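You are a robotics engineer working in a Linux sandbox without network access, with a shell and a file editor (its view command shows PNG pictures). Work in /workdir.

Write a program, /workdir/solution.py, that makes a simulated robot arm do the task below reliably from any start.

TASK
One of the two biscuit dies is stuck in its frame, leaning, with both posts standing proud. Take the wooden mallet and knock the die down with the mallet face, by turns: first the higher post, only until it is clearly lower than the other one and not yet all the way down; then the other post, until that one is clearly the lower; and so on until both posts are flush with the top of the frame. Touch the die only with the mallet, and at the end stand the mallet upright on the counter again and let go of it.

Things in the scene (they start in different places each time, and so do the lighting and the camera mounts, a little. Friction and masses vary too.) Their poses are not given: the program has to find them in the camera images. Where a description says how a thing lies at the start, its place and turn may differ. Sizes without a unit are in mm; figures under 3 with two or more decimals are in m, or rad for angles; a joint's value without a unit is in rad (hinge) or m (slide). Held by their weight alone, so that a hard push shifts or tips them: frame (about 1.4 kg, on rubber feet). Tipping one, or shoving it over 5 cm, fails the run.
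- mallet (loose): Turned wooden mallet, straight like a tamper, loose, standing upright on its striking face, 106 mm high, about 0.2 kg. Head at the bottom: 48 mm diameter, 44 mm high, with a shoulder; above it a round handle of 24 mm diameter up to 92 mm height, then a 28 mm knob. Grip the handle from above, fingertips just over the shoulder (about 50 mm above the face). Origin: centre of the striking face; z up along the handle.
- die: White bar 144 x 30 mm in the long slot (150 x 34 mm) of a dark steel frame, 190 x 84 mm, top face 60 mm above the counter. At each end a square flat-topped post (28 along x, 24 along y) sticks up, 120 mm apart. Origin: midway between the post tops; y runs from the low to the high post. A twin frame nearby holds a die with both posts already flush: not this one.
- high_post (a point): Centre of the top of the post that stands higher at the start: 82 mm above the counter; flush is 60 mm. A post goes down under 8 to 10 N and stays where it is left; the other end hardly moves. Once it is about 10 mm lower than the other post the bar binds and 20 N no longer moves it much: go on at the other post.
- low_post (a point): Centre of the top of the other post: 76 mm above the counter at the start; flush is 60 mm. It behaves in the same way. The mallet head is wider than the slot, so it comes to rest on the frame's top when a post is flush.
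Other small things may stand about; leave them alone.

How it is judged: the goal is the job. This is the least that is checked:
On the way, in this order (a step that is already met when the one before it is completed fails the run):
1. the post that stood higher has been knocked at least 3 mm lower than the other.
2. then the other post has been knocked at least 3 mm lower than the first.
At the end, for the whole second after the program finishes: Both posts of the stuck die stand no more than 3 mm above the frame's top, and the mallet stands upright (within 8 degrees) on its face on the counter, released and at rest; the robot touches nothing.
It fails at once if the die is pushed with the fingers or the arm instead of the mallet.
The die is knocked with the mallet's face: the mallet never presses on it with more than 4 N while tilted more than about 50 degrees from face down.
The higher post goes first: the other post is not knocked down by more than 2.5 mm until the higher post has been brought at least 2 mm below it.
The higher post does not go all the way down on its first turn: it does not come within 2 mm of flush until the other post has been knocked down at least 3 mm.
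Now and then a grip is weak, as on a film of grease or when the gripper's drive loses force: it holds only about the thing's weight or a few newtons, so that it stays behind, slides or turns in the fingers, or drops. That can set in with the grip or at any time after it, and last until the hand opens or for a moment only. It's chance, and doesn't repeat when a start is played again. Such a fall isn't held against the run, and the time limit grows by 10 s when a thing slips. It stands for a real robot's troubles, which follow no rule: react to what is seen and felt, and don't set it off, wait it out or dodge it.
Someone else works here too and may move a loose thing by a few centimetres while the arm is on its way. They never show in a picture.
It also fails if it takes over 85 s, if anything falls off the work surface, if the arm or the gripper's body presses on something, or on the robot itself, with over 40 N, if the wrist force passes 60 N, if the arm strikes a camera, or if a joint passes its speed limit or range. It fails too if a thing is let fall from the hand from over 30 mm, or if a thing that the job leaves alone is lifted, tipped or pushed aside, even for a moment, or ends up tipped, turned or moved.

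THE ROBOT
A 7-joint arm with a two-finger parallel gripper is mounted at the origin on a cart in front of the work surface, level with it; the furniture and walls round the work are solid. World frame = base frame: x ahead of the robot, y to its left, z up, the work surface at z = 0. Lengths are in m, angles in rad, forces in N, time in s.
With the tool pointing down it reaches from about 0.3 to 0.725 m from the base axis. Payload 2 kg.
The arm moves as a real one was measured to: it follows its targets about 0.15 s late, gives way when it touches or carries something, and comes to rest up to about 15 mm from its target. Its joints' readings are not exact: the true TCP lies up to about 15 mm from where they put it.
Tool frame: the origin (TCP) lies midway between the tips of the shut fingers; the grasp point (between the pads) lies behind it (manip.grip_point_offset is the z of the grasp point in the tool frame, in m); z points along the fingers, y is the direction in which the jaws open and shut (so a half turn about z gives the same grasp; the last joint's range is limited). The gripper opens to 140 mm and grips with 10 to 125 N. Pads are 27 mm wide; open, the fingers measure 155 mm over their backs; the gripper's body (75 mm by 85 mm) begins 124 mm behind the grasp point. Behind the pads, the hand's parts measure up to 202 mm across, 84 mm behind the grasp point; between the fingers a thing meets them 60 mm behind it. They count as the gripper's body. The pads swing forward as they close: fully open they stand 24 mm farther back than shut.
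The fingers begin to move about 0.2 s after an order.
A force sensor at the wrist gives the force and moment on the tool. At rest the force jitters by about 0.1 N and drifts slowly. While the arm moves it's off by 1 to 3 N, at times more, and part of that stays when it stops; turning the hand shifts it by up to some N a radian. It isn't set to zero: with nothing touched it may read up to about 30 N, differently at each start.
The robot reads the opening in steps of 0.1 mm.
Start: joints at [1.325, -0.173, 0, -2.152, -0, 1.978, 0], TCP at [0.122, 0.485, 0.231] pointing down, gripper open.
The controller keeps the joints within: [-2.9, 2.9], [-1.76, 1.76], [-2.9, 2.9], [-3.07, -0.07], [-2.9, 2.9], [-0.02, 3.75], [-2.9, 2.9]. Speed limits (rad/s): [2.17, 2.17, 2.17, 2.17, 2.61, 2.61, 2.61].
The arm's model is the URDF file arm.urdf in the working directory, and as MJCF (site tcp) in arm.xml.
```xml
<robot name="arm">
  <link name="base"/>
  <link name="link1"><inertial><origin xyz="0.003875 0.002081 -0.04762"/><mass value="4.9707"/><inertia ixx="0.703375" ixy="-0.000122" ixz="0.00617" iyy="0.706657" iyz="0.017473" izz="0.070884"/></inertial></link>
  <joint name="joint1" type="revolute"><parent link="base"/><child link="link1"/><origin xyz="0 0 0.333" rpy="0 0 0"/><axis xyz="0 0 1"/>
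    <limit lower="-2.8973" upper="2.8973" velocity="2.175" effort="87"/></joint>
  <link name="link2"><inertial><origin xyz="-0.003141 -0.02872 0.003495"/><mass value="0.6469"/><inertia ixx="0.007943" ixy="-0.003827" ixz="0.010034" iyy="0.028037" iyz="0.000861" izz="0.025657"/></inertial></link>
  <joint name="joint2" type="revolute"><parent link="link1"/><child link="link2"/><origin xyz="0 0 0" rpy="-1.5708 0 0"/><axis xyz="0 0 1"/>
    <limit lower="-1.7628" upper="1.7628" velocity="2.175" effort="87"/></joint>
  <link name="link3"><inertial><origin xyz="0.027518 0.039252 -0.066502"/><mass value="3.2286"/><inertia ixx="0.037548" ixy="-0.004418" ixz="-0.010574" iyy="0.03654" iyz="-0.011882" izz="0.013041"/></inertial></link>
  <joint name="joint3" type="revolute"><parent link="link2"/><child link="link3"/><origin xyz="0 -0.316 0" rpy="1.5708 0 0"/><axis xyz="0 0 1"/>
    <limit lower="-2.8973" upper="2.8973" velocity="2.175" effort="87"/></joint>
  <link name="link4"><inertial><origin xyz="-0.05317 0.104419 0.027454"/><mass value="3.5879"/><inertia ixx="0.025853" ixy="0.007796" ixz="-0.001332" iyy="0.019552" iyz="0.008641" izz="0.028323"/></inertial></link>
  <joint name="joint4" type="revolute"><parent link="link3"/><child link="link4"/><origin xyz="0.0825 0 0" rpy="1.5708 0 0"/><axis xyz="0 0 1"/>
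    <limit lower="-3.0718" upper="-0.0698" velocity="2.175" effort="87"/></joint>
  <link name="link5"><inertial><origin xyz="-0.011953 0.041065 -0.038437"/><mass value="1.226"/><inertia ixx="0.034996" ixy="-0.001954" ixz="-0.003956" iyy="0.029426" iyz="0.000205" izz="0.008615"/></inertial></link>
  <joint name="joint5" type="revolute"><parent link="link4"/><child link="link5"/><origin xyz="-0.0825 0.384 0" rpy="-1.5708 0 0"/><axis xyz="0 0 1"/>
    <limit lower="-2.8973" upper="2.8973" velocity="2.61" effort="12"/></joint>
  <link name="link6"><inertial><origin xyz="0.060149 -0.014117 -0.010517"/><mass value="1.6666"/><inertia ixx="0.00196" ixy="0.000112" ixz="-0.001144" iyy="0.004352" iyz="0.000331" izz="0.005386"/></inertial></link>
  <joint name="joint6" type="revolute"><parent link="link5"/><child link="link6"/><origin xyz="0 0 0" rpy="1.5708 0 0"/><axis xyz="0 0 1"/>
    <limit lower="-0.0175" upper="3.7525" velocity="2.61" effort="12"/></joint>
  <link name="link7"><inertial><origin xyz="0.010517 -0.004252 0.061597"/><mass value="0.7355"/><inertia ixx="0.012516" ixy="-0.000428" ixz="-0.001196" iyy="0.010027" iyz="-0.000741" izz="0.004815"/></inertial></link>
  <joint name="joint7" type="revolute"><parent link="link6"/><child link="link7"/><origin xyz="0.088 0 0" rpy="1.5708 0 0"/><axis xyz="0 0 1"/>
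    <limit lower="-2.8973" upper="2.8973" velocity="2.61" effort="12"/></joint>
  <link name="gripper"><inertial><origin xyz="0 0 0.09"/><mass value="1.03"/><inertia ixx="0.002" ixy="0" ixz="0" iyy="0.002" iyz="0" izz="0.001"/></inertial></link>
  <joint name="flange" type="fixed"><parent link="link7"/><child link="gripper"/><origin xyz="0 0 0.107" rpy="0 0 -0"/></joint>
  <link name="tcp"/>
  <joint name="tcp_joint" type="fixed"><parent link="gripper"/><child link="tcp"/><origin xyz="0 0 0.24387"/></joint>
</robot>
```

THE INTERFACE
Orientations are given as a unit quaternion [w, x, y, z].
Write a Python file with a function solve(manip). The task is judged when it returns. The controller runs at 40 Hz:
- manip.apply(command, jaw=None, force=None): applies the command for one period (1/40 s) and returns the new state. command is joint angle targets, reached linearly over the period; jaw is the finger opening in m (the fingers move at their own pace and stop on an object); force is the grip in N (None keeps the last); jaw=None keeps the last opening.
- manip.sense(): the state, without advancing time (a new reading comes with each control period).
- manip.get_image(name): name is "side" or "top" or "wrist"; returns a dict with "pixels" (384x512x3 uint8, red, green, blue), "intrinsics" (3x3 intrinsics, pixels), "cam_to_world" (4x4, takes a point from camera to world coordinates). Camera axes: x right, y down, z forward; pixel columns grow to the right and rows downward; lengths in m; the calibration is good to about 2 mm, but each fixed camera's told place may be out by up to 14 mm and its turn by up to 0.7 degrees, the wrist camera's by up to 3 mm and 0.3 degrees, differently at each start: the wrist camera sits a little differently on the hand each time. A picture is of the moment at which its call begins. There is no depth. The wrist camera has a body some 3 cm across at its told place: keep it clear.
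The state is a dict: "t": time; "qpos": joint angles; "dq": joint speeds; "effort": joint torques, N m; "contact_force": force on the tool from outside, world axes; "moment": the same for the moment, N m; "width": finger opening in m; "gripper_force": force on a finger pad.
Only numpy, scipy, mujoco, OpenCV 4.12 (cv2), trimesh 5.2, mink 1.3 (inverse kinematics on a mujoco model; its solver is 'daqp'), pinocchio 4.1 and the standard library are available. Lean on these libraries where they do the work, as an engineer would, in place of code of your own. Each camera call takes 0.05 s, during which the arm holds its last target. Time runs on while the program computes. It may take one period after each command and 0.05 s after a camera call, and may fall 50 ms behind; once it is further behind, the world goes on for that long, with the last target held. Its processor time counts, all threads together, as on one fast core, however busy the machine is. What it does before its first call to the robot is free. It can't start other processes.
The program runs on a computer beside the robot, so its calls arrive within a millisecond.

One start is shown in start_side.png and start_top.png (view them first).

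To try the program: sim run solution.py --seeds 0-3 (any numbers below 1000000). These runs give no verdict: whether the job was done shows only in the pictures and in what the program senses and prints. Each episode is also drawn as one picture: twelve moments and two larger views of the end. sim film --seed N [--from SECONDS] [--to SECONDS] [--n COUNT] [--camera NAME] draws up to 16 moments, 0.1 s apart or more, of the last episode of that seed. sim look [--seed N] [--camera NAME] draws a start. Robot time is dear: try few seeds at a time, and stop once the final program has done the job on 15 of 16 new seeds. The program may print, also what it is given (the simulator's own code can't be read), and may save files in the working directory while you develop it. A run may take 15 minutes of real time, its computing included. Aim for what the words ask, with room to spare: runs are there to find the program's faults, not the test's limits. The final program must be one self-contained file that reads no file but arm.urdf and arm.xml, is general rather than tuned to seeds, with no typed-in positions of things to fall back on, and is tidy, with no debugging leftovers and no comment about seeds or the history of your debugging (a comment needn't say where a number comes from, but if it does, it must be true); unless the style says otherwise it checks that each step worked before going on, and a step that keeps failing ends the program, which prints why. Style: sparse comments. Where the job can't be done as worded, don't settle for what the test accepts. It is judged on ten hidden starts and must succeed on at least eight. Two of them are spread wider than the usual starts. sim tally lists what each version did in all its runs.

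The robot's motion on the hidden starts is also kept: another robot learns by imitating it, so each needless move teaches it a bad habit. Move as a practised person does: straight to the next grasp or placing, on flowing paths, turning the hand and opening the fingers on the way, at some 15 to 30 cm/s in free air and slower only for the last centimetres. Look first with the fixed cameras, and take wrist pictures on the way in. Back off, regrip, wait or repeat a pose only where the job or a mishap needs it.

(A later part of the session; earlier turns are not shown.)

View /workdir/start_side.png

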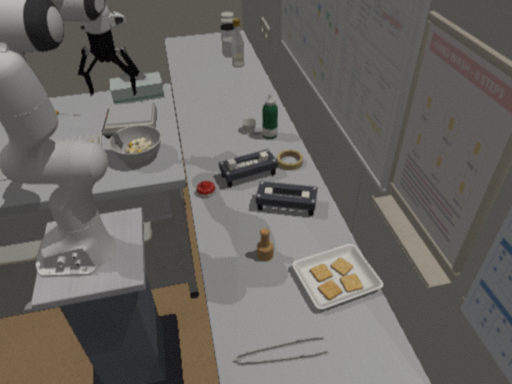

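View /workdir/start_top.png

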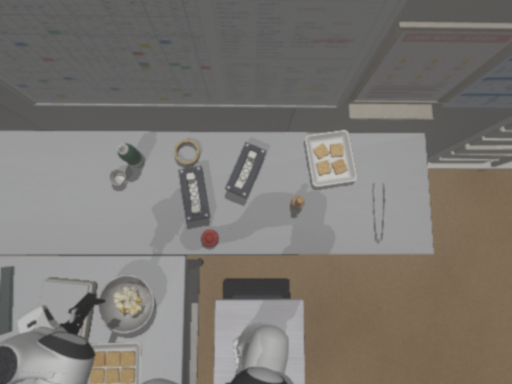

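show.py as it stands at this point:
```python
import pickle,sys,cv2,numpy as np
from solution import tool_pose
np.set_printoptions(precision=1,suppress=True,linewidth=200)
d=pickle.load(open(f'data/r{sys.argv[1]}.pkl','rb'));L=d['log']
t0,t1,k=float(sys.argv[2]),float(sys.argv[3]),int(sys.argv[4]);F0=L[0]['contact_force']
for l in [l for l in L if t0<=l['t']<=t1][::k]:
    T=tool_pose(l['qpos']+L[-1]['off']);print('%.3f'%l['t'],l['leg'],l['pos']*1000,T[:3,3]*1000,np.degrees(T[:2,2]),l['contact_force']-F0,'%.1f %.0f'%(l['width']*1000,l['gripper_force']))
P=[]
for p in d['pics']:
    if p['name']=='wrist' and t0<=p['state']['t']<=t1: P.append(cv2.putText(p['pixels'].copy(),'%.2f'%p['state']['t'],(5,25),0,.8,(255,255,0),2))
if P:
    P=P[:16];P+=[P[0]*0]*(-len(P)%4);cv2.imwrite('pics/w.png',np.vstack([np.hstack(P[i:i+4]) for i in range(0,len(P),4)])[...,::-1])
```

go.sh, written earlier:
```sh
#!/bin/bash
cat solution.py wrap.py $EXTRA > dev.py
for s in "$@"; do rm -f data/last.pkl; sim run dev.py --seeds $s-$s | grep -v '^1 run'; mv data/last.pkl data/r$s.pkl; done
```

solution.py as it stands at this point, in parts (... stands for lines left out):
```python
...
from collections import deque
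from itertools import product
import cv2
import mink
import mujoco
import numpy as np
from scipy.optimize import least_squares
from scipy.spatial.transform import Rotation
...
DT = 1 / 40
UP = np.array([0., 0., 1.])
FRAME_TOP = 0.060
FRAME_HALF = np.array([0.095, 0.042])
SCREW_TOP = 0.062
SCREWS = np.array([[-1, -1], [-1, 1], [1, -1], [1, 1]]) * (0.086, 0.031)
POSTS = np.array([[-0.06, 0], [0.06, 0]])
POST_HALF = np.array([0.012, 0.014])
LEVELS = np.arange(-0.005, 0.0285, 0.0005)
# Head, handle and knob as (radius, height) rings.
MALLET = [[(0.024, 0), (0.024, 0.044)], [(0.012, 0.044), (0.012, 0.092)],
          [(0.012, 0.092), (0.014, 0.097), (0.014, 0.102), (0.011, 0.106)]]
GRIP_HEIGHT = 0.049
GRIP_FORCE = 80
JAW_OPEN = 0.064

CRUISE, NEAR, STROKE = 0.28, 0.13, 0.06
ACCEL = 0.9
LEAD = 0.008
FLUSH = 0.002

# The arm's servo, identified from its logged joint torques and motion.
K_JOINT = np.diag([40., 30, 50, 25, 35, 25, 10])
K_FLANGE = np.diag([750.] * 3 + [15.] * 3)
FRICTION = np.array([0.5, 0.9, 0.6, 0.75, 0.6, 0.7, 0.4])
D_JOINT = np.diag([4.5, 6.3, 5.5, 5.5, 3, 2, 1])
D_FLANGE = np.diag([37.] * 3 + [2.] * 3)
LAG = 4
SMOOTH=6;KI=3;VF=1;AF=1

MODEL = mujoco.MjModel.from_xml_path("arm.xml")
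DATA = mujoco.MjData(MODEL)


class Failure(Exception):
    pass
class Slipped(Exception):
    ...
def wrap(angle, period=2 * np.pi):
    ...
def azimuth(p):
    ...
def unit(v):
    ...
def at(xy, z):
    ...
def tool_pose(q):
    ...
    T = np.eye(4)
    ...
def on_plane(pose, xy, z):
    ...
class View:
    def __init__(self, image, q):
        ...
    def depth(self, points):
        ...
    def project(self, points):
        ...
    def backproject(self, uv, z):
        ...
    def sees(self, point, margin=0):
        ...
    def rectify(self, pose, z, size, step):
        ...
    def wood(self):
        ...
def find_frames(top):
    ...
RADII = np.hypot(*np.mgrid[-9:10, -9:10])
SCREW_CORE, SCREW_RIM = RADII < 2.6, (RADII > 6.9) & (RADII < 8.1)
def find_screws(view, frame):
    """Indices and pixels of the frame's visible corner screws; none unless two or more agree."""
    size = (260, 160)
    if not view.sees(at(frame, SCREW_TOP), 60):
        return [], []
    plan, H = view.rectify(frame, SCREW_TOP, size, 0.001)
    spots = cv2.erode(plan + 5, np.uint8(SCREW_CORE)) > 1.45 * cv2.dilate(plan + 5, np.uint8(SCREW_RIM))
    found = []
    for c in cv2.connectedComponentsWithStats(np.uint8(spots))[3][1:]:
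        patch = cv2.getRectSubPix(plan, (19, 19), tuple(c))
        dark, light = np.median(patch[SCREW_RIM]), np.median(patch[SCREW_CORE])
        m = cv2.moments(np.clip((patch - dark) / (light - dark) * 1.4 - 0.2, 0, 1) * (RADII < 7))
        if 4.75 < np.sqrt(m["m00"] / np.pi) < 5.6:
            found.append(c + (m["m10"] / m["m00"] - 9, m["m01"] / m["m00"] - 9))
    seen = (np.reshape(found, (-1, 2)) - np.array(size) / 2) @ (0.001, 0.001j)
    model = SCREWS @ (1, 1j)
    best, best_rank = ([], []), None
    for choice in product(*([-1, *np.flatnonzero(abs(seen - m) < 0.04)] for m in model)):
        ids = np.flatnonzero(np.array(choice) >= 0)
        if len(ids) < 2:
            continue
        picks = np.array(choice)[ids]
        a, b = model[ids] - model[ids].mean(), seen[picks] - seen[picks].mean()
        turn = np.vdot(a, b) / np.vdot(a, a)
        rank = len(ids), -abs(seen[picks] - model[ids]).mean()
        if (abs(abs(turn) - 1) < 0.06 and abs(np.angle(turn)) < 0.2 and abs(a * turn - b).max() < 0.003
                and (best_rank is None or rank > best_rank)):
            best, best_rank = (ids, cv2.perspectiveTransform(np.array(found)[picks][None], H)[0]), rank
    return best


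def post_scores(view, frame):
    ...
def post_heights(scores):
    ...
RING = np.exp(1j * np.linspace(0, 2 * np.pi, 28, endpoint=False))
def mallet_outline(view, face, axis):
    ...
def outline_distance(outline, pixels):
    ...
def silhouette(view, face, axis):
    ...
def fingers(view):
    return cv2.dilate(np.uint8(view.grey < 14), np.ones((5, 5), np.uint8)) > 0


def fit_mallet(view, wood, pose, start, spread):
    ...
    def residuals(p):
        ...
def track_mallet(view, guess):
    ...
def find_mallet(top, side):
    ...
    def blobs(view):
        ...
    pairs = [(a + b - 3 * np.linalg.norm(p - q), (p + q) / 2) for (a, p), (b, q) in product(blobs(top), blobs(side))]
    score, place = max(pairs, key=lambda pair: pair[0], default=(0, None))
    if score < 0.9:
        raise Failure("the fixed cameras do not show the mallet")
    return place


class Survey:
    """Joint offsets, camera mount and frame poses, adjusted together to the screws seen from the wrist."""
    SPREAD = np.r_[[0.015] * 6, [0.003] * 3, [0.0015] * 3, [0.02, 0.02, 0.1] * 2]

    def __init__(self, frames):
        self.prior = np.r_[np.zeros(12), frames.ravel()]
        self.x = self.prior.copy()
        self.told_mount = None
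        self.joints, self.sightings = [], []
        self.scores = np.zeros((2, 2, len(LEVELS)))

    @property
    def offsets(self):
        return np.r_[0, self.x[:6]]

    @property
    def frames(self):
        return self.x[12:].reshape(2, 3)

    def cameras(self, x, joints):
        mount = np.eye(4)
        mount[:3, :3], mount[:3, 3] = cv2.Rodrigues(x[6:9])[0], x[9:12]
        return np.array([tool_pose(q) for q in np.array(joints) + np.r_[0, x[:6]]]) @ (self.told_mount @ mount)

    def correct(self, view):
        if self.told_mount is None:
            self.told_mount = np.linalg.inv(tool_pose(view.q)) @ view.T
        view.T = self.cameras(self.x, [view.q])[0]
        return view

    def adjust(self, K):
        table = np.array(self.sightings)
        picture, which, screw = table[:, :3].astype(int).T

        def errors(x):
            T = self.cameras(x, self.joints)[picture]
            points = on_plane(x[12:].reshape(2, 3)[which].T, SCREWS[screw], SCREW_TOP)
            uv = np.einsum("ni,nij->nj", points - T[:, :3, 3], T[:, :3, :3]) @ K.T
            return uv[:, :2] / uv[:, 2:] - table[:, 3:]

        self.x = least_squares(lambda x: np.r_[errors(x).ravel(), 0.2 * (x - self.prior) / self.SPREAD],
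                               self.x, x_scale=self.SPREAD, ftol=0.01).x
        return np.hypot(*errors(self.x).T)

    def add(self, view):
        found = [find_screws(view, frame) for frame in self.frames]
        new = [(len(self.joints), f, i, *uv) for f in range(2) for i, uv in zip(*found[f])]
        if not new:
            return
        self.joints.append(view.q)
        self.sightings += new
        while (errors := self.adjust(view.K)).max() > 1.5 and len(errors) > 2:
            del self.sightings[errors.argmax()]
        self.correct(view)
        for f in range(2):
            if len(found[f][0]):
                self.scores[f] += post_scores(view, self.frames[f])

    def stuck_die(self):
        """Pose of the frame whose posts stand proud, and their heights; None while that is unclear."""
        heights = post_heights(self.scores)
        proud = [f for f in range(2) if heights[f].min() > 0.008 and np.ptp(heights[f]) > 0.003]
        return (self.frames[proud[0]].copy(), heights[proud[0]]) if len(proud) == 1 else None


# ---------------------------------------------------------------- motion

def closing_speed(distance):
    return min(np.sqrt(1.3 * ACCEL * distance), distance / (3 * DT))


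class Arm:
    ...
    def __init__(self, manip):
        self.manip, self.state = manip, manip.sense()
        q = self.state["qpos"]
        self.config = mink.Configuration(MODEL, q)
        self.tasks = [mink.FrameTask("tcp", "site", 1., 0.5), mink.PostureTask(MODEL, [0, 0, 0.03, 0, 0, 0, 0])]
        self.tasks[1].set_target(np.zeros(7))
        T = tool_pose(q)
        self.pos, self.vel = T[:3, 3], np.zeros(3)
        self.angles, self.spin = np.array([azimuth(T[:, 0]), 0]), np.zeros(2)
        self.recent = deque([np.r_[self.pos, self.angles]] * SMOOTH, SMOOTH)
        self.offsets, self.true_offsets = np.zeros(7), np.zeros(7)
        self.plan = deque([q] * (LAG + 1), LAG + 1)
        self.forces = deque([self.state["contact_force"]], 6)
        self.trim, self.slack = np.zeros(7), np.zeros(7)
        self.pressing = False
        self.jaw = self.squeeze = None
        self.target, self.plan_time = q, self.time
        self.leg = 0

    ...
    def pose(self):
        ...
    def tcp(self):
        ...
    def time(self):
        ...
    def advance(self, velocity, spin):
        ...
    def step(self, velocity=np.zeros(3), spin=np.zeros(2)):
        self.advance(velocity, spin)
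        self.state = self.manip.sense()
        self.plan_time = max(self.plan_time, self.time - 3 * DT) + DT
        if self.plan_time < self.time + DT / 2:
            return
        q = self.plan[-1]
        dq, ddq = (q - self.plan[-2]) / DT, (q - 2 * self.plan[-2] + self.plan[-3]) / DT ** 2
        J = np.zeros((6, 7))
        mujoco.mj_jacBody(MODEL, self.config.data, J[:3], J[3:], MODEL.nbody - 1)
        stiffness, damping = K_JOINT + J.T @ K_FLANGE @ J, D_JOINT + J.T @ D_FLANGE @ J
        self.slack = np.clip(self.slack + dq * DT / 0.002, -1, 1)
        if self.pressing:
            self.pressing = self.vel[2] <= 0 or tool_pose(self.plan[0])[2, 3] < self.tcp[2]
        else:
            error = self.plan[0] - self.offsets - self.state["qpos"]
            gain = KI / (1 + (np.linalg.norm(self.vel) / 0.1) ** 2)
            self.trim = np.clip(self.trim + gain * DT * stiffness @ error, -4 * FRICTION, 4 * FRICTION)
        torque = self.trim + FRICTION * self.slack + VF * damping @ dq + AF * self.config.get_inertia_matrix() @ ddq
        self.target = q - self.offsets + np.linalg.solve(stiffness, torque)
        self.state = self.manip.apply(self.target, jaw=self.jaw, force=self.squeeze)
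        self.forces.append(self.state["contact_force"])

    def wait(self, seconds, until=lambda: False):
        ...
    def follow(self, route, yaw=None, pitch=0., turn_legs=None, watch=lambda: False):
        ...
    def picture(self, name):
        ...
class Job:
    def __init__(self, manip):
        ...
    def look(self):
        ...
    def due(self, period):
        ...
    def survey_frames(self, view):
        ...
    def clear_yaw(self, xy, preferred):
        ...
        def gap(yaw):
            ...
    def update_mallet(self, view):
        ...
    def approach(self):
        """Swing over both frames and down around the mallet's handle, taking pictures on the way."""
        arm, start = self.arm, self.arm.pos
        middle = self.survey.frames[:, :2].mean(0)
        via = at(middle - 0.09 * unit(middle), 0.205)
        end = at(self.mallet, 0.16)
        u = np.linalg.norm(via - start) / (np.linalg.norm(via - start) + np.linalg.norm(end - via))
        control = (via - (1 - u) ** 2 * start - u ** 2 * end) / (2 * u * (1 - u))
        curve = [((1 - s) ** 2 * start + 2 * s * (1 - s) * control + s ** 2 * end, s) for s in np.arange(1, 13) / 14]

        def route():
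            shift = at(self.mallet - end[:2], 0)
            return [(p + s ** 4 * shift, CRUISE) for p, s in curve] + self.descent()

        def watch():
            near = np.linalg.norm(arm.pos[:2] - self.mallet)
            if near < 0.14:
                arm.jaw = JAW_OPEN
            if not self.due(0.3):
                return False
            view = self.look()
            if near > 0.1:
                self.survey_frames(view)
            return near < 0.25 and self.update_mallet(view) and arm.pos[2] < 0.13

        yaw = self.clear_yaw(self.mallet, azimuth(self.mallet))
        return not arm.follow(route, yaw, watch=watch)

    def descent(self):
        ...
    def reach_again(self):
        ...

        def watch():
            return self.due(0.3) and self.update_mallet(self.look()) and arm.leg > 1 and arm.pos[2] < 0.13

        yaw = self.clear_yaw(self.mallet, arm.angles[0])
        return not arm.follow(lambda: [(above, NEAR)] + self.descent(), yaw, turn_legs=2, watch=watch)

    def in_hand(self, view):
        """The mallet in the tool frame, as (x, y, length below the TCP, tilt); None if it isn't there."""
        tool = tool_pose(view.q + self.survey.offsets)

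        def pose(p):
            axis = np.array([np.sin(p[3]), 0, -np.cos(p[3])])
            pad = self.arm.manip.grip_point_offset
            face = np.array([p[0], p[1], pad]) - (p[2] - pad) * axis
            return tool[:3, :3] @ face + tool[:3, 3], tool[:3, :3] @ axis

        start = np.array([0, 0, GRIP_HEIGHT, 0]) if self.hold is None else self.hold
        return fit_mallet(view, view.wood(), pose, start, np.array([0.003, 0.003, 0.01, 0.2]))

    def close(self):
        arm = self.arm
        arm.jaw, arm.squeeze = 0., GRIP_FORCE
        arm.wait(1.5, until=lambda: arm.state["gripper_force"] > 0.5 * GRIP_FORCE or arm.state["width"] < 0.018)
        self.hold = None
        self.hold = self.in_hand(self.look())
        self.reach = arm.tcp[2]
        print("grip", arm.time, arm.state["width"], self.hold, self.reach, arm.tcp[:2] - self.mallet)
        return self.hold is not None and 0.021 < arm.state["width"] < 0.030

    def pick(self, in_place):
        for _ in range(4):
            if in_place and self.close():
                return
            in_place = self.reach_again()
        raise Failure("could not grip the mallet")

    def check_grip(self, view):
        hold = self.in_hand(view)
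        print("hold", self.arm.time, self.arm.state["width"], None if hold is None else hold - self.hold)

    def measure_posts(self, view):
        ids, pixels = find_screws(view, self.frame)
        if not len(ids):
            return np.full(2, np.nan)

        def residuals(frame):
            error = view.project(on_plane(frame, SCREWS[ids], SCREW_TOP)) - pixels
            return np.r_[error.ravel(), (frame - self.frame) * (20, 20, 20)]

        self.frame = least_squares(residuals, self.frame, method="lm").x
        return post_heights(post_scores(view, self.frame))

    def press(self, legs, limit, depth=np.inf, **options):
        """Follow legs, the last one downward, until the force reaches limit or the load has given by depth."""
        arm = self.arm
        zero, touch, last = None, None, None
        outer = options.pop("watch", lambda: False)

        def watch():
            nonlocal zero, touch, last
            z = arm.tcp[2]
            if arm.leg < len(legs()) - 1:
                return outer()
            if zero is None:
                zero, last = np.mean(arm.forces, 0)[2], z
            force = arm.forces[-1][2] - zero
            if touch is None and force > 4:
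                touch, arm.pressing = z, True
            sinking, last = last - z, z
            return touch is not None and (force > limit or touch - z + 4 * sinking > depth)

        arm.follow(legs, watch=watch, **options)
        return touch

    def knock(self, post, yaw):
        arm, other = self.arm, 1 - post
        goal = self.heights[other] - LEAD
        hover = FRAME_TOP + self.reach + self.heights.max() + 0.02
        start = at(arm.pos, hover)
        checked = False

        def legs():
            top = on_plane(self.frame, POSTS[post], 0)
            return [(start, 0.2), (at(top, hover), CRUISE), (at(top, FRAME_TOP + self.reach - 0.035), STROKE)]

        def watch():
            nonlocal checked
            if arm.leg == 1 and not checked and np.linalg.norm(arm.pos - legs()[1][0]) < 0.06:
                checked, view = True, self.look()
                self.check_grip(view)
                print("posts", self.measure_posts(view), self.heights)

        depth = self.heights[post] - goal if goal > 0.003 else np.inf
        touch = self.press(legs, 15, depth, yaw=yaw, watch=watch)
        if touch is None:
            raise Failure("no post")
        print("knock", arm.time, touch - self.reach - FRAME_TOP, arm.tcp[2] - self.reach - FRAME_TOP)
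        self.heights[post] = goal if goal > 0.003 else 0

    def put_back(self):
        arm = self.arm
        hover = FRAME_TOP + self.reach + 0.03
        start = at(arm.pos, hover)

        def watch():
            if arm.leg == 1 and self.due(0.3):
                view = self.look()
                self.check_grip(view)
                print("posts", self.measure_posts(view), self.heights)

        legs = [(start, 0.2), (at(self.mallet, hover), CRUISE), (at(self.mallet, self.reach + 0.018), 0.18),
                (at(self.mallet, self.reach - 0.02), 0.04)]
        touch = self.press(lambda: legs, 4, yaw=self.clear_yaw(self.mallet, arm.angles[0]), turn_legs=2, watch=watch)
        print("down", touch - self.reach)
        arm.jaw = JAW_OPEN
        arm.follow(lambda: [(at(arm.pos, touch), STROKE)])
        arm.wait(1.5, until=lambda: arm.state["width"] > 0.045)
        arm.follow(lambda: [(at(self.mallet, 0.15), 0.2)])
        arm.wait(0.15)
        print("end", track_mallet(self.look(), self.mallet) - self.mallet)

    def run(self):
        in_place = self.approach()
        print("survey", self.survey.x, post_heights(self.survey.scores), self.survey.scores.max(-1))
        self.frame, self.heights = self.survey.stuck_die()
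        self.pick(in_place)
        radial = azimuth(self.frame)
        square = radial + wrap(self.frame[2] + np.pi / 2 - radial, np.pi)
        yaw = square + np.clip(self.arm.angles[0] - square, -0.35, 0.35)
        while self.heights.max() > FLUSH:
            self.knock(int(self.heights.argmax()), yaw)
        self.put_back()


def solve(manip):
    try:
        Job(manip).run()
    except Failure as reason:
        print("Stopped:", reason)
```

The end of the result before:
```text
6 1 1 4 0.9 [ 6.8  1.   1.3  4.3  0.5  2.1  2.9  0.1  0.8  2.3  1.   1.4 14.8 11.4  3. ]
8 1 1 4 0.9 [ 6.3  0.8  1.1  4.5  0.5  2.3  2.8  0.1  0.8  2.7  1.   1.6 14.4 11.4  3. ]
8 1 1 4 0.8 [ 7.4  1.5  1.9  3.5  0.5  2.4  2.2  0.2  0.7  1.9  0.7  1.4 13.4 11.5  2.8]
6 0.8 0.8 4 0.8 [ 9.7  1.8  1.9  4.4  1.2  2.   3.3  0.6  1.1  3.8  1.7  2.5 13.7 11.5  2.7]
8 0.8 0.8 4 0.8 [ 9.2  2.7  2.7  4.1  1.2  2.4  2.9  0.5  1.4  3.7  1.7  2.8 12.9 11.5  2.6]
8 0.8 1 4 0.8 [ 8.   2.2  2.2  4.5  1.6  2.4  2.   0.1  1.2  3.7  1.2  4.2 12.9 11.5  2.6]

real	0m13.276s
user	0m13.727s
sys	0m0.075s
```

```bash
cd /workdir; python - <<'E'
s=open('solution.py').read()
s=s.replace("SMOOTH=6;KI=3;VF=1;AF=1\n","SMOOTH = 8\n").replace("KI /","3 /").replace("VF * ","").replace("AF * ","").replace("ACCEL = 0.9","ACCEL = 0.8")
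s=s.replace("        torque = self.trim + FRICTION * self.slack + damping @ dq + self.config.get_inertia_matrix() @ ddq\n",
"        torque = (self.trim + FRICTION * self.slack + damping @ dq + self.config.get_inertia_matrix() @ ddq\n                  - self.push * J[2])\n")
s=s.replace("        self.pressing = False\n","        self.pressing, self.push = False, 0.\n")
s=s.replace("self.pressing = self.vel[2] <= 0 or","self.pressing = self.push > 0 or self.vel[2] <= 0 or")
s=s.replace("CRUISE, NEAR, STROKE = 0.28, 0.13, 0.06","CRUISE, NEAR, STROKE = 0.28, 0.14, 0.07")
a=s.index("    def in_hand(self"); b=s.index("def solve(manip)")
s=s[:a]+'''    def in_hand(self, view):
        """The mallet in the tool frame, as (x, y, length below the TCP, tilt); None if it isn't there."""
        tool = tool_pose(view.q + self.survey.offsets)

        def pose(p):
            axis = np.array([np.sin(p[3]), 0, -np.cos(p[3])])
            pad = self.arm.manip.grip_point_offset
            face = np.array([p[0], p[1], pad]) - (p[2] - pad) * axis
            return tool[:3, :3] @ face + tool[:3, 3], tool[:3, :3] @ axis

        if self.hold is None:
            return fit_mallet(view, view.wood(), pose, np.array([0, 0, self.reach, 0]), np.array([5, 5, 0.3, 10]) / 1000)
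        return fit_mallet(view, view.wood(), pose, self.hold, np.array([0.1, 1, 10, 200]) / 1000)

    def close(self):
        arm = self.arm
        arm.jaw, arm.squeeze = 0., GRIP_FORCE
        arm.wait(0.8, until=lambda: arm.state["gripper_force"] > 0.9 * GRIP_FORCE)
        self.hold, self.reach = None, arm.tcp[2]
        self.hold = self.in_hand(self.look())
        print("grip", arm.time, arm.state["width"], arm.state["gripper_force"], self.hold, self.reach, arm.tcp[:2] - self.mallet)
        return self.hold is not None and self.feels_firm()

    def pick(self, in_place):
        for _ in range(4):
            if in_place and self.close():
                return
            in_place = self.reach_again()
        raise Failure("could not grip the mallet")

    def feels_firm(self):
        return 0.022 < self.arm.state["width"] < 0.026 and self.arm.state["gripper_force"] > 0.4 * GRIP_FORCE

    def check_grip(self, view=None):
        if not self.feels_firm():
            print("FEEL", self.arm.time, self.arm.state["width"], self.arm.state["gripper_force"])
            raise Slipped
        if view is not None:
            hold = self.in_hand(view)
            print("hold", self.arm.time, self.arm.state["width"], None if hold is None else hold - self.hold)
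            if hold is None or abs(hold[2] - self.hold[2]) > 0.003 or abs(hold[3] - self.hold[3]) > 0.1:
                raise Slipped

    def measure_posts(self, view):
        ids, pixels = find_screws(view, self.frame)
        if not len(ids):
            return

        def residuals(frame):
            error = view.project(on_plane(frame, SCREWS[ids], SCREW_TOP)) - pixels
            return np.r_[error.ravel(), 20 * (frame - self.frame)]

        self.frame = least_squares(residuals, self.frame, method="lm").x
        seen = post_heights(post_scores(view, self.frame))
        print("posts", self.arm.time, len(ids), seen, self.heights)

    def press(self, route, limit, travel=np.inf, shove=0., watch=lambda: False, **turn):
        """Follow route(give), its last leg downward, and bear down until the force reaches limit or the
        load has given by travel. Returns where the load was met and how far it gave; None if never met."""
        arm = self.arm
        zero, met, last, gave, sinking = None, None, None, 0., 0.

        def done():
            nonlocal zero, met, last, gave, sinking
            z = arm.tcp[2]
            if arm.leg < len(route()) - 1 or arm.vel[2] > -0.01 and zero is None:
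                return watch()
            if zero is None:
                zero, last = np.mean(arm.forces, 0)[2], z
            force = arm.forces[-1][2] - zero
            sinking, last = last - z, z
            if met is None and force > 3.5:
                met, arm.pressing, arm.push = z, True, shove
            elif force > 6:
                gave += sinking
            if met is None:
                return watch()
            return force > limit or gave + 4 * sinking > travel

        stopped = arm.follow(route, watch=done, **turn)
        arm.wait(0.15, until=lambda: stopped or (stopped := done())) if False else None
        floor = arm.pos[2] - 0.015
        while not stopped and arm.push < 22 and arm.tcp[2] > floor:
            arm.pressing = True
            arm.push += 14 * DT
            arm.step()
            stopped = done()
        arm.push = 0.
        return None if met is None else (met, gave)

    def knock(self, post, yaw):
        arm, other = self.arm, 1 - post
        goal = self.heights[other] - LEAD
        flush = goal < 0.003
        level = FRAME_TOP + self.reach
        hover = level + self.heights.max() + 0.02
        start, lifted_from = at(arm.pos, hover), arm.tcp[2]
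        checks = ["lift"] * (lifted_from < level - 0.02) + ["arrival"]

        def route():
            top = on_plane(self.frame, POSTS[post], 0)
            return [(start, 0.2), (at(top, hover), CRUISE), (at(top, level + (-0.002 if flush else goal)), STROKE)]

        def watch():
            self.check_grip()
            if "lift" in checks and arm.tcp[2] > lifted_from + 0.008:
                checks.remove("lift")
                self.check_grip(self.look())
            elif "arrival" in checks and np.linalg.norm((arm.tcp - route()[1][0])[:2]) < 0.065:
                checks.remove("arrival")
                view = self.look()
                self.measure_posts(view)
                self.check_grip(view)

        result = self.press(route, 15, np.inf if flush else self.heights[post] - goal, 7., watch, yaw=yaw)
        if result is None:
            raise Failure("no post")
        print("knock", arm.time, result[0] - level, result[1], arm.tcp[2] - level)
        self.heights[post] = 0 if flush else goal

    def put_back(self):
        arm = self.arm
        hover = FRAME_TOP + self.reach + self.heights.max() + 0.022
        route = [(at(arm.pos, hover), 0.2), (at(self.mallet, hover), CRUISE),
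                 (at(self.mallet, self.reach + 0.015), NEAR), (at(self.mallet, self.reach - 0.003), 0.05)]
        if np.linalg.norm(arm.pos[:2] - self.mallet) < 0.01:
            route = route[2:]

        def watch():
            if arm.leg == 1 and self.due(0.3):
                view = self.look()
                self.measure_posts(view)
                print("hold", self.arm.time, self.arm.state["width"], self.in_hand(view))

        result = self.press(lambda: route, 3.5, watch=watch, yaw=self.clear_yaw(self.mallet, arm.angles[0]), turn_legs=2)
        print("down", arm.time, result and result[0] - self.reach)
        arm.jaw = JAW_OPEN
        arm.wait(1., until=lambda: arm.state["width"] > 0.034)

    def withdraw(self):
        arm = self.arm
        arm.follow(lambda: [(at(arm.pos, 0.14), 0.2)])
        arm.wait(0.2)
        print("end", track_mallet(self.look(), self.mallet) - self.mallet)

    def run(self):
        in_place = self.approach()
        print("survey", self.survey.x[:12], post_heights(self.survey.scores).ravel(), self.survey.scores.max(-1).ravel())
        self.frame, self.heights = self.survey.stuck_die()
        self.pick(in_place)
        radial = azimuth(self.frame)
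        square = radial + wrap(self.frame[2] + np.pi / 2 - radial, np.pi)
        yaw = square + np.clip(self.arm.angles[0] - square, -0.35, 0.35)
        for _ in range(10):
            if self.heights.max() < FLUSH:
                break
            try:
                self.knock(int(self.heights.argmax()), yaw)
            except Slipped:
                print("SLIPPED", self.arm.time)
                if self.arm.state["width"] < 0.02:
                    self.arm.wait(1)
                    self.look(), self.arm.picture("top"), self.arm.picture("side")
                    raise Failure("lost")
                self.put_back()
                self.update_mallet(self.look())
                self.arm.follow(lambda: self.descent()[-1:])
                self.arm.wait(0.2)
                self.pick(True)
        self.put_back()
        self.withdraw()


'''+s[b:]
s=s.replace("        arm.wait(0.15, until=lambda: stopped or (stopped := done())) if False else None\n","")
s=s.replace("        return not arm.follow(route, yaw, watch=watch)","        return not arm.follow(route, yaw, watch=watch) and not arm.wait(0.075)")
open('solution.py','w').write(s)
E
./go.sh 1 2; python show.py 2 6 14 2
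```

```text
seed 1: stopped at 6.70 s: the program stopped with an error, or used up its computing time (6.7 s, 0.12 s of it while the program computed)
  peaks (forces smoothed over 0.04 s; joint_speed as a share of its limit): {'wrist_N': 3.92, 'joint_speed': 0.34}
  printed:
    Traceback (most recent call last):
      File "/workdir/dev.py", line 762, in solve
        try: _solve(r)
             ~~~~~~^^^
      File "/workdir/dev.py", line 741, in solve
        Job(manip).run()
        ~~~~~~~~~~~~~~^^
      File "/workdir/dev.py", line 723, in run
        self.knock(int(self.heights.argmax()), yaw)
        ~~~~~~~~~~^^^^^^^^^^^^^^^^^^^^^^^^^^^^^^^^^
      File "/workdir/dev.py", line 663, in knock
        checks = ["lift"] * (lifted_from < level - 0.02) + ["arrival"]
                 ~~~~~~~~~^~~~~~~~~~~~~~~~~~~~~~~~~~~~~~
    TypeError: can't multiply sequence by non-int of type 'numpy.bool'
    survey [ 0.0044  0.0022 -0.0092  0.0222  0.0036 -0.0173 -0.0002  0.0012 -0.0004  0.     -0.0004 -0.0001] [ 0.0214  0.0154  0.0001 -0.0001] [48.8114 37.1914 42.5421 46.3995]
    grip 4.6 0.023842000000000002 77.72276662755758 None 0.04924780460982103 [ 0.0002 -0.0006]
    grip 6.7 0.023711000000000003 77.81007493380457 [ 0.0031  0.0021  0.056  -0.0041] 0.04993840099208474 [0.0006 0.001 ]
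seed 1 drawn, picture: /workdir/pics/film_16_1.png
seed 2: stopped at 5.84 s: the program stopped with an error, or used up its computing time (5.84 s, 0.22 s of it while the program computed)
  peaks (forces smoothed over 0.04 s; joint_speed as a share of its limit): {'wrist_N': 4.62, 'joint_speed': 0.31}; upsets: ['frame was moved 19 mm at 2.8 s']
  printed:
    Traceback (most recent call last):
      File "/workdir/dev.py", line 762, in solve
        try: _solve(r)
             ~~~~~~^^^
      File "/workdir/dev.py", line 741, in solve
        Job(manip).run()
        ~~~~~~~~~~~~~~^^
      File "/workdir/dev.py", line 723, in run
        self.knock(int(self.heights.argmax()), yaw)
        ~~~~~~~~~~^^^^^^^^^^^^^^^^^^^^^^^^^^^^^^^^^
      File "/workdir/dev.py", line 663, in knock
        checks = ["lift"] * (lifted_from < level - 0.02) + ["arrival"]
                 ~~~~~~~~~^~~~~~~~~~~~~~~~~~~~~~~~~~~~~~
    TypeError: can't multiply sequence by non-int of type 'numpy.bool'
    survey [-0.0373  0.1283 -0.0593  0.0305  0.0228 -0.0546 -0.0072  0.0159  0.0014  0.0013 -0.006  -0.005 ] [ 0.0221  0.0158  0.0003 -0.0002] [40.3603 58.2133 42.6231 51.5108]
    grip 5.8417 0.023973 77.64633288199548 [-0.0004 -0.0056  0.0492 -0.0248] 0.04922393151854482 [0.001  0.0004]
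seed 2 drawn, picture: /workdir/pics/film_17_2.png
```

```bash
cd /workdir; cat > t5.py <<'E'
from solution import *
import pickle,sys
o=[]
for s,t in ((1,4.55),(1,6.65),(2,5.79),(0,5.22),(0,10.18),(0,12.38)):
    d=pickle.load(open(f'data/r{s}.pkl','rb'));p=min(d['pics'],key=lambda p:abs(p['state']['t']-t));v=View(p,p['state']['qpos'])
    w=v.wood();im=(v.rgb*1.5).clip(0,255).astype(np.uint8);m=im.copy();m[w]=(255,0,0);m[fingers(v)]//=2;m[fingers(v),2]=200
    c=lambda a:cv2.resize(a[160:290,205:295],None,fx=5,fy=5,interpolation=cv2.INTER_NEAREST)
    o.append(np.hstack([c(im),c(m)]))
cv2.imwrite('pics/w.png',np.vstack([np.hstack(o[i:i+2]) for i in(0,2,4)])[...,::-1])
E
python t5.py
```

View /workdir/pics/w.png

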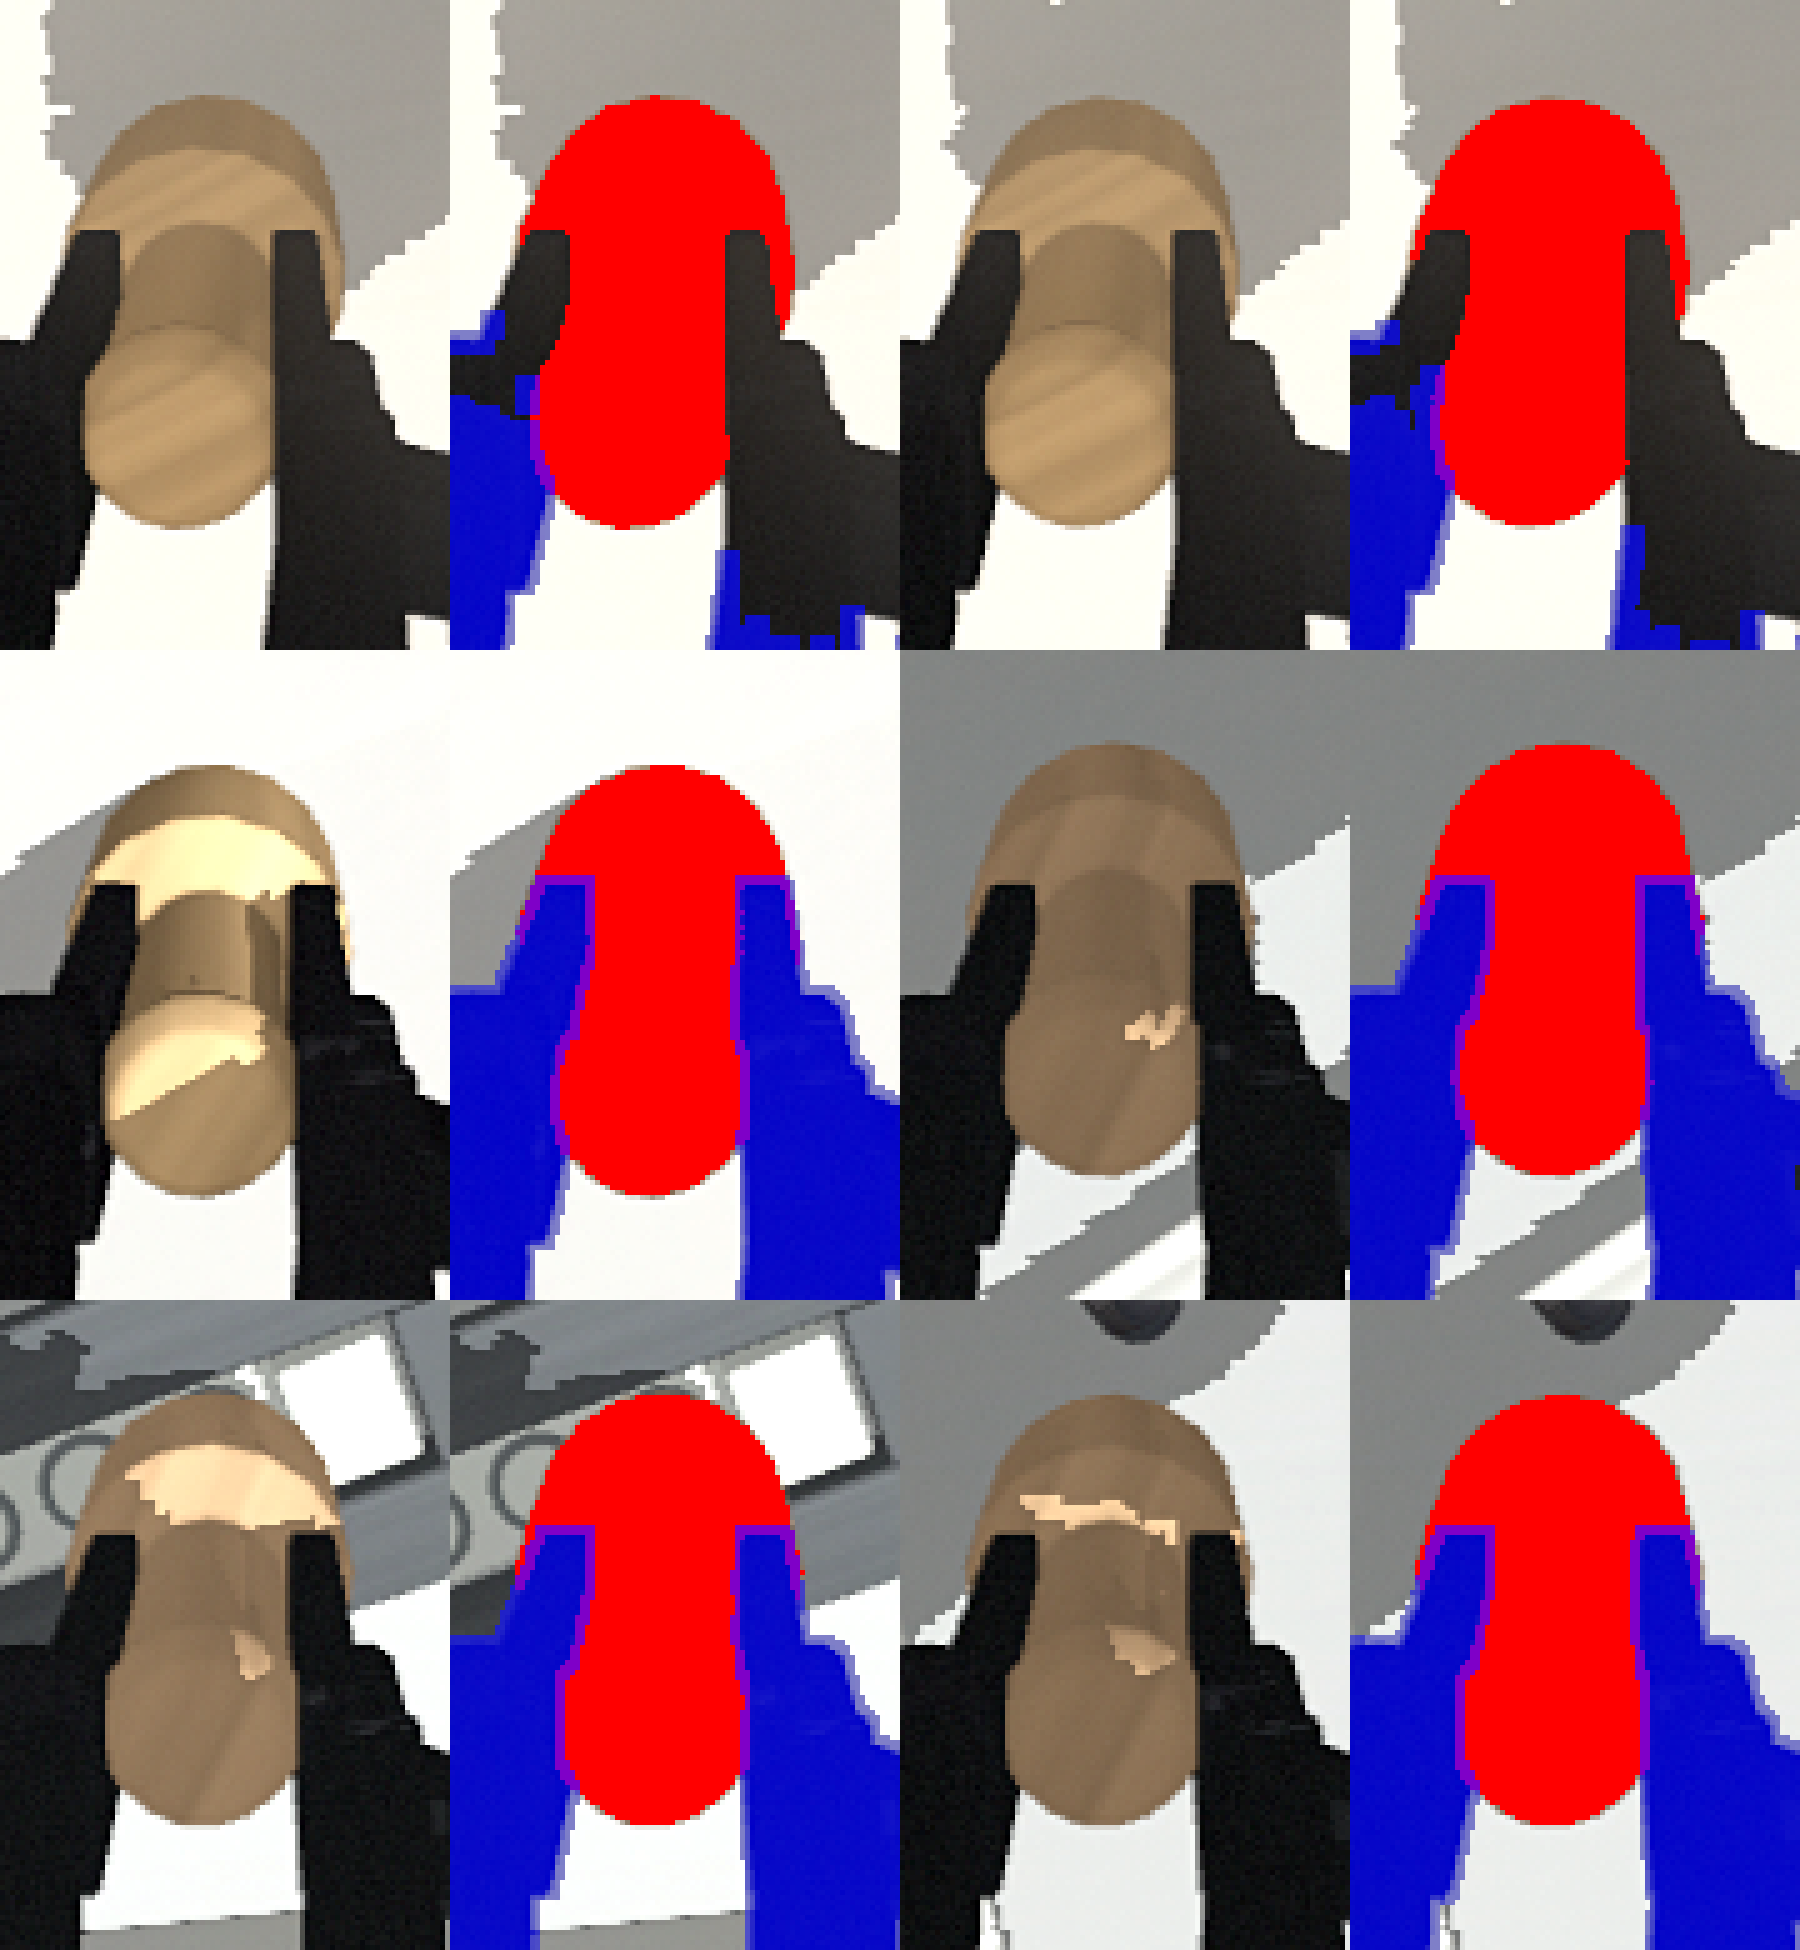

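```bash
cd /workdir; python - <<'E'
s=open('solution.py').read()
a=s.index("class Survey:"); b=s.index("    def stuck_die")
s=s[:a]+'''class Survey:
    """Joint offsets, camera mount and frame poses, adjusted together to the screws seen from the wrist.

    A frame that turns out to have been moved is given a further pose."""
    ARM_SPREAD = np.repeat([0.015, 0.015, 0.003, 0.0015], 3)
    POSE_SPREAD = np.array([0.02, 0.02, 0.12])
    PIXEL_NOISE = 0.25

    def __init__(self, frames):
        self.prior = np.r_[np.zeros(12), frames.ravel()]
        self.x, self.cost = self.prior.copy(), 0.
        self.current = [0, 1]
        self.told_mount = None
        self.joints, self.sightings = [], []
        self.scores = np.zeros((2, 2, len(LEVELS)))

    @property
    def offsets(self):
        return np.r_[0, self.x[:6]]

    @property
    def frames(self):
        return self.x[12:].reshape(-1, 3)[self.current]

    def cameras(self, x, joints):
        mount = np.eye(4)
        mount[:3, :3], mount[:3, 3] = cv2.Rodrigues(x[6:9])[0], x[9:12]
        return np.array([tool_pose(q) for q in np.array(joints) + np.r_[0, x[:6]]]) @ (self.told_mount @ mount)

    def correct(self, view):
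        if self.told_mount is None:
            self.told_mount = np.linalg.inv(tool_pose(view.q)) @ view.T
        view.T = self.cameras(self.x, [view.q])[0]
        return view

    def adjust(self, K, sightings, start, prior):
        table = np.array(sightings)
        picture, pose, screw = table[:, :3].astype(int).T
        spread = np.r_[self.ARM_SPREAD, np.resize(self.POSE_SPREAD, len(prior) - 12)]

        def residuals(x):
            T = self.cameras(x, self.joints)[picture]
            points = on_plane(x[12:].reshape(-1, 3)[pose].T, SCREWS[screw], SCREW_TOP)
            uv = np.einsum("ni,nij->nj", points - T[:, :3, 3], T[:, :3, :3]) @ K.T
            return np.r_[(uv[:, :2] / uv[:, 2:] - table[:, 3:]).ravel() / self.PIXEL_NOISE, (x - prior) / spread]

        return least_squares(residuals, start, x_scale=spread, ftol=0.01, max_nfev=8)

    def add(self, view):
        self.joints.append(view.q)
        for f in range(2):
            ids, pixels = find_screws(view, self.frames[f])
            if not len(ids):
                continue
            for pose, extra in ((self.current[f], []), (len(self.x) // 3 - 4, self.frames[f])):
                sightings = self.sightings + [(len(self.joints) - 1, pose, i, *uv) for i, uv in zip(ids, pixels)]
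                prior = np.r_[self.prior, extra]
                fit = self.adjust(view.K, sightings, np.r_[self.x, extra], prior)
                if fit.cost < self.cost + 10:
                    self.x, self.cost, self.prior, self.sightings = fit.x, fit.cost, prior, sightings
                    self.current[f] = pose
                    self.scores[f] += post_scores(self.correct(view), self.frames[f])
                    break

'''+s[b:]
s=s.replace('''    return cv2.dilate(np.uint8(view.grey < 14), np.ones((5, 5), np.uint8)) > 0''','''    dark = view.grey < 0.27 * np.percentile(view.grey[::6, ::6], 80)
    return cv2.dilate(np.uint8(dark), np.ones((5, 5), np.uint8)) > 0''')
s=s.replace("size = (260, 160)","size = (300, 200)").replace("abs(seen - m) < 0.04","abs(seen - m) < 0.055").replace("abs(np.angle(turn)) < 0.2","abs(np.angle(turn)) < 0.35")
s=s.replace('["lift"] * (lifted_from < level - 0.02) + ["arrival"]','["lift", "arrival"] if lifted_from < level - 0.02 else ["arrival"]')
open('solution.py','w').write(s)
E
cat > replay.py <<'E'
from solution import *
import pickle,sys,time
np.set_printoptions(precision=4,suppress=True,linewidth=200)
for s in sys.argv[1:]:
    d=pickle.load(open(f'data/r{s}.pkl','rb'));P=d['pics'];V=[View(p,p['state']['qpos']) for p in P]
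    j=Job.__new__(Job);S=j.survey=Survey(find_frames(V[0]));m=find_mallet(V[0],V[1]);j.hold=None;j.reach=.049
    j.arm=type('A',(),dict(manip=type('M',(),dict(grip_point_offset=-.0188))))
    for p,v in zip(P[2:],V[2:]):
        if p['name']!='wrist': continue
        t=time.process_time();S.correct(v)
        if p['state']['width']>.03 and j.hold is None:
            c=S.cost;S.add(v);r=track_mallet(v,m);print('%.2f'%p['state']['t'],len(S.sightings),S.current,'%.1f'%(S.cost-c),S.x[:6],r,'%.3f'%(time.process_time()-t))
        else:
            h=j.in_hand(v);print('%.2f hold'%p['state']['t'],h,'%.3f'%(time.process_time()-t))
            if j.hold is None:j.hold=h
    print(post_heights(S.scores).ravel(),S.scores.max(-1).ravel())
E
OMP_NUM_THREADS=1 OPENBLAS_NUM_THREADS=1 python replay.py 0 1 2
```

```text
0.20 0 [0, 1] 0.0 [0. 0. 0. 0. 0. 0.] None 0.004
0.33 0 [0, 1] 0.0 [0. 0. 0. 0. 0. 0.] None 0.002
0.65 2 [0, 1] 1.0 [ 0.0135  0.0003 -0.0113  0.0064  0.0002 -0.0023] None 0.013
0.97 4 [0, 1] 0.7 [ 0.0157 -0.0018 -0.0055  0.0117  0.0116 -0.0061] None 0.011
1.30 4 [0, 1] 0.0 [ 0.0157 -0.0018 -0.0055  0.0117  0.0116 -0.0061] None 0.002
1.60 10 [0, 1] 2.1 [ 0.0059 -0.0015 -0.0093  0.0218  0.004  -0.0192] None 0.023
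1.93 14 [0, 1] 1.2 [ 0.0033 -0.0008 -0.0097  0.0263  0.0013 -0.0252] None 0.011
2.23 21 [0, 1] 1.2 [ 0.0014  0.0022 -0.0127  0.0277  0.0032 -0.0277] None 0.021
2.55 27 [0, 1] 0.4 [ 0.0022  0.0023 -0.0121  0.0279  0.003  -0.0283] None 0.022
2.85 30 [0, 1] 0.2 [ 0.0018  0.0021 -0.0124  0.0278  0.0032 -0.0284] [ 0.5054 -0.257 ] 0.019
3.17 33 [0, 1] 0.9 [ 0.004   0.0023 -0.0098  0.0281  0.0021 -0.028 ] [ 0.505  -0.2545] 0.021
3.48 33 [0, 1] 0.0 [ 0.004   0.0023 -0.0098  0.0281  0.0021 -0.028 ] [ 0.5049 -0.2532] 0.012
3.80 35 [0, 1] 0.1 [ 0.0042  0.0007 -0.0096  0.028   0.002  -0.0278] [ 0.5048 -0.255 ] 0.020
4.12 35 [0, 1] 0.0 [ 0.0042  0.0007 -0.0096  0.028   0.002  -0.0278] [ 0.5038 -0.2563] 0.009
4.45 35 [0, 1] 0.0 [ 0.0042  0.0007 -0.0096  0.028   0.002  -0.0278] [ 0.5042 -0.2559] 0.009
4.78 35 [0, 1] 0.0 [ 0.0042  0.0007 -0.0096  0.028   0.002  -0.0278] [ 0.504  -0.2562] 0.009
5.22 hold [-0.0008 -0.0006  0.049  -0.0145] 0.012
6.75 hold [-0.0008 -0.0004  0.0488 -0.019 ] 0.009
8.40 hold [-0.0008 -0.0003  0.0492 -0.0223] 0.010
10.18 hold [-0.0008 -0.0004  0.0486 -0.0204] 0.010
11.43 hold [-0.0008 -0.0004  0.0499 -0.0006] 0.010
11.75 hold [-0.0008 -0.0008  0.0485 -0.0327] 0.012
12.05 hold [-0.0008 -0.0001  0.0492 -0.0245] 0.010
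12.38 hold [-0.0008 -0.0001  0.0491 -0.025 ] 0.011
15.03 hold None 0.011
[0.0219 0.016  0.0007 0.0001] [ 82.5505  94.9364 112.3581 116.6275]
0.23 0 [0, 1] 0.0 [0. 0. 0. 0. 0. 0.] None 0.002
0.62 0 [0, 1] 0.0 [0. 0. 0. 0. 0. 0.] None 0.002
1.02 0 [0, 1] 0.0 [0. 0. 0. 0. 0. 0.] None 0.001
1.40 4 [0, 1] 2.0 [ 0.0068 -0.0008 -0.0073  0.018   0.0022 -0.0023] None 0.013
1.77 10 [0, 1] 1.8 [ 0.0058  0.0016 -0.0072  0.0212  0.0021 -0.0144] None 0.020
2.15 15 [0, 1] 0.5 [ 0.0043  0.0014 -0.0088  0.0214  0.003  -0.0162] [ 0.544  -0.0993] 0.028
2.55 17 [0, 1] 0.1 [ 0.0047  0.0013 -0.0087  0.0213  0.0033 -0.0162] [ 0.5458 -0.1011] 0.021
2.95 19 [0, 1] 0.6 [ 0.0036  0.0044 -0.0092  0.0241  0.0026 -0.0201] [ 0.5453 -0.0972] 0.022
3.35 19 [0, 1] 0.0 [ 0.0036  0.0044 -0.0092  0.0241  0.0026 -0.0201] [ 0.5432 -0.098 ] 0.012
3.73 19 [0, 1] 0.0 [ 0.0036  0.0044 -0.0092  0.0241  0.0026 -0.0201] [ 0.5436 -0.0976] 0.011
4.55 hold [ 0.      0.0004  0.049  -0.0212] 0.012
4.92 hold [ 0.     -0.0018  0.0745 -0.0053] 0.016
5.30 hold None 0.015
5.67 hold None 0.015
6.05 hold [ 0.     -0.0019  0.0732 -0.0287] 0.017
6.65 hold [ 0.      0.001   0.0489 -0.0282] 0.011
[ 0.0217  0.0154  0.0001 -0.0001] [57.6544 37.3409 42.4948 46.3067]
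0.24 0 [0, 1] 0.0 [0. 0. 0. 0. 0. 0.] None 0.002
0.64 2 [0, 1] 0.8 [ 0.0101  0.002  -0.0071  0.007  -0.0021 -0.0034] None 0.010
1.02 2 [0, 1] 0.0 [ 0.0101  0.002  -0.0071  0.007  -0.0021 -0.0034] None 0.001
1.39 4 [0, 1] 0.4 [ 0.0098  0.0009 -0.0042  0.0121  0.0022 -0.0067] None 0.008
1.77 9 [0, 1] 1.2 [ 0.0052 -0.0004 -0.0044  0.0176 -0.0012 -0.0182] None 0.021
2.17 11 [0, 1] 0.5 [ 0.0025  0.0037 -0.0074  0.019  -0.0006 -0.0201] None 0.010
2.54 15 [0, 1] 0.5 [ 0.0016  0.0024 -0.0088  0.0199  0.0004 -0.0236] [ 0.4208 -0.2122] 0.020
2.92 19 [2, 1] 0.5 [ 0.0013  0.0028 -0.0091  0.02    0.0006 -0.0238] [ 0.4207 -0.2116] 0.037
3.29 21 [2, 1] 1.8 [-0.0033  0.0069 -0.0157  0.0199  0.0061 -0.0225] [ 0.4208 -0.2112] 0.020
3.67 23 [2, 1] 5.9 [ 0.0017 -0.0023 -0.0117  0.0199  0.002  -0.0232] [ 0.4202 -0.212 ] 0.026
4.04 25 [2, 1] 3.0 [ 0.0022 -0.0028 -0.0123  0.0231  0.001  -0.0246] [ 0.4196 -0.2131] 0.024
4.44 28 [2, 1] 3.3 [ 0.003  -0.0044 -0.0143  0.0197  0.0031 -0.0235] [ 0.4189 -0.2139] 0.022
4.84 30 [2, 1] 6.4 [ 0.0041 -0.0037 -0.0134  0.0197  0.0041 -0.0237] [ 0.4196 -0.2128] 0.023
5.24 30 [2, 1] 0.0 [ 0.0041 -0.0037 -0.0134  0.0197  0.0041 -0.0237] [ 0.4191 -0.2132] 0.010
5.79 hold [ 0.0057 -0.0005  0.049  -0.0285] 0.013
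[ 0.0219  0.0155  0.0003 -0.    ] [143.3049 148.75    42.2947  51.4678]
```

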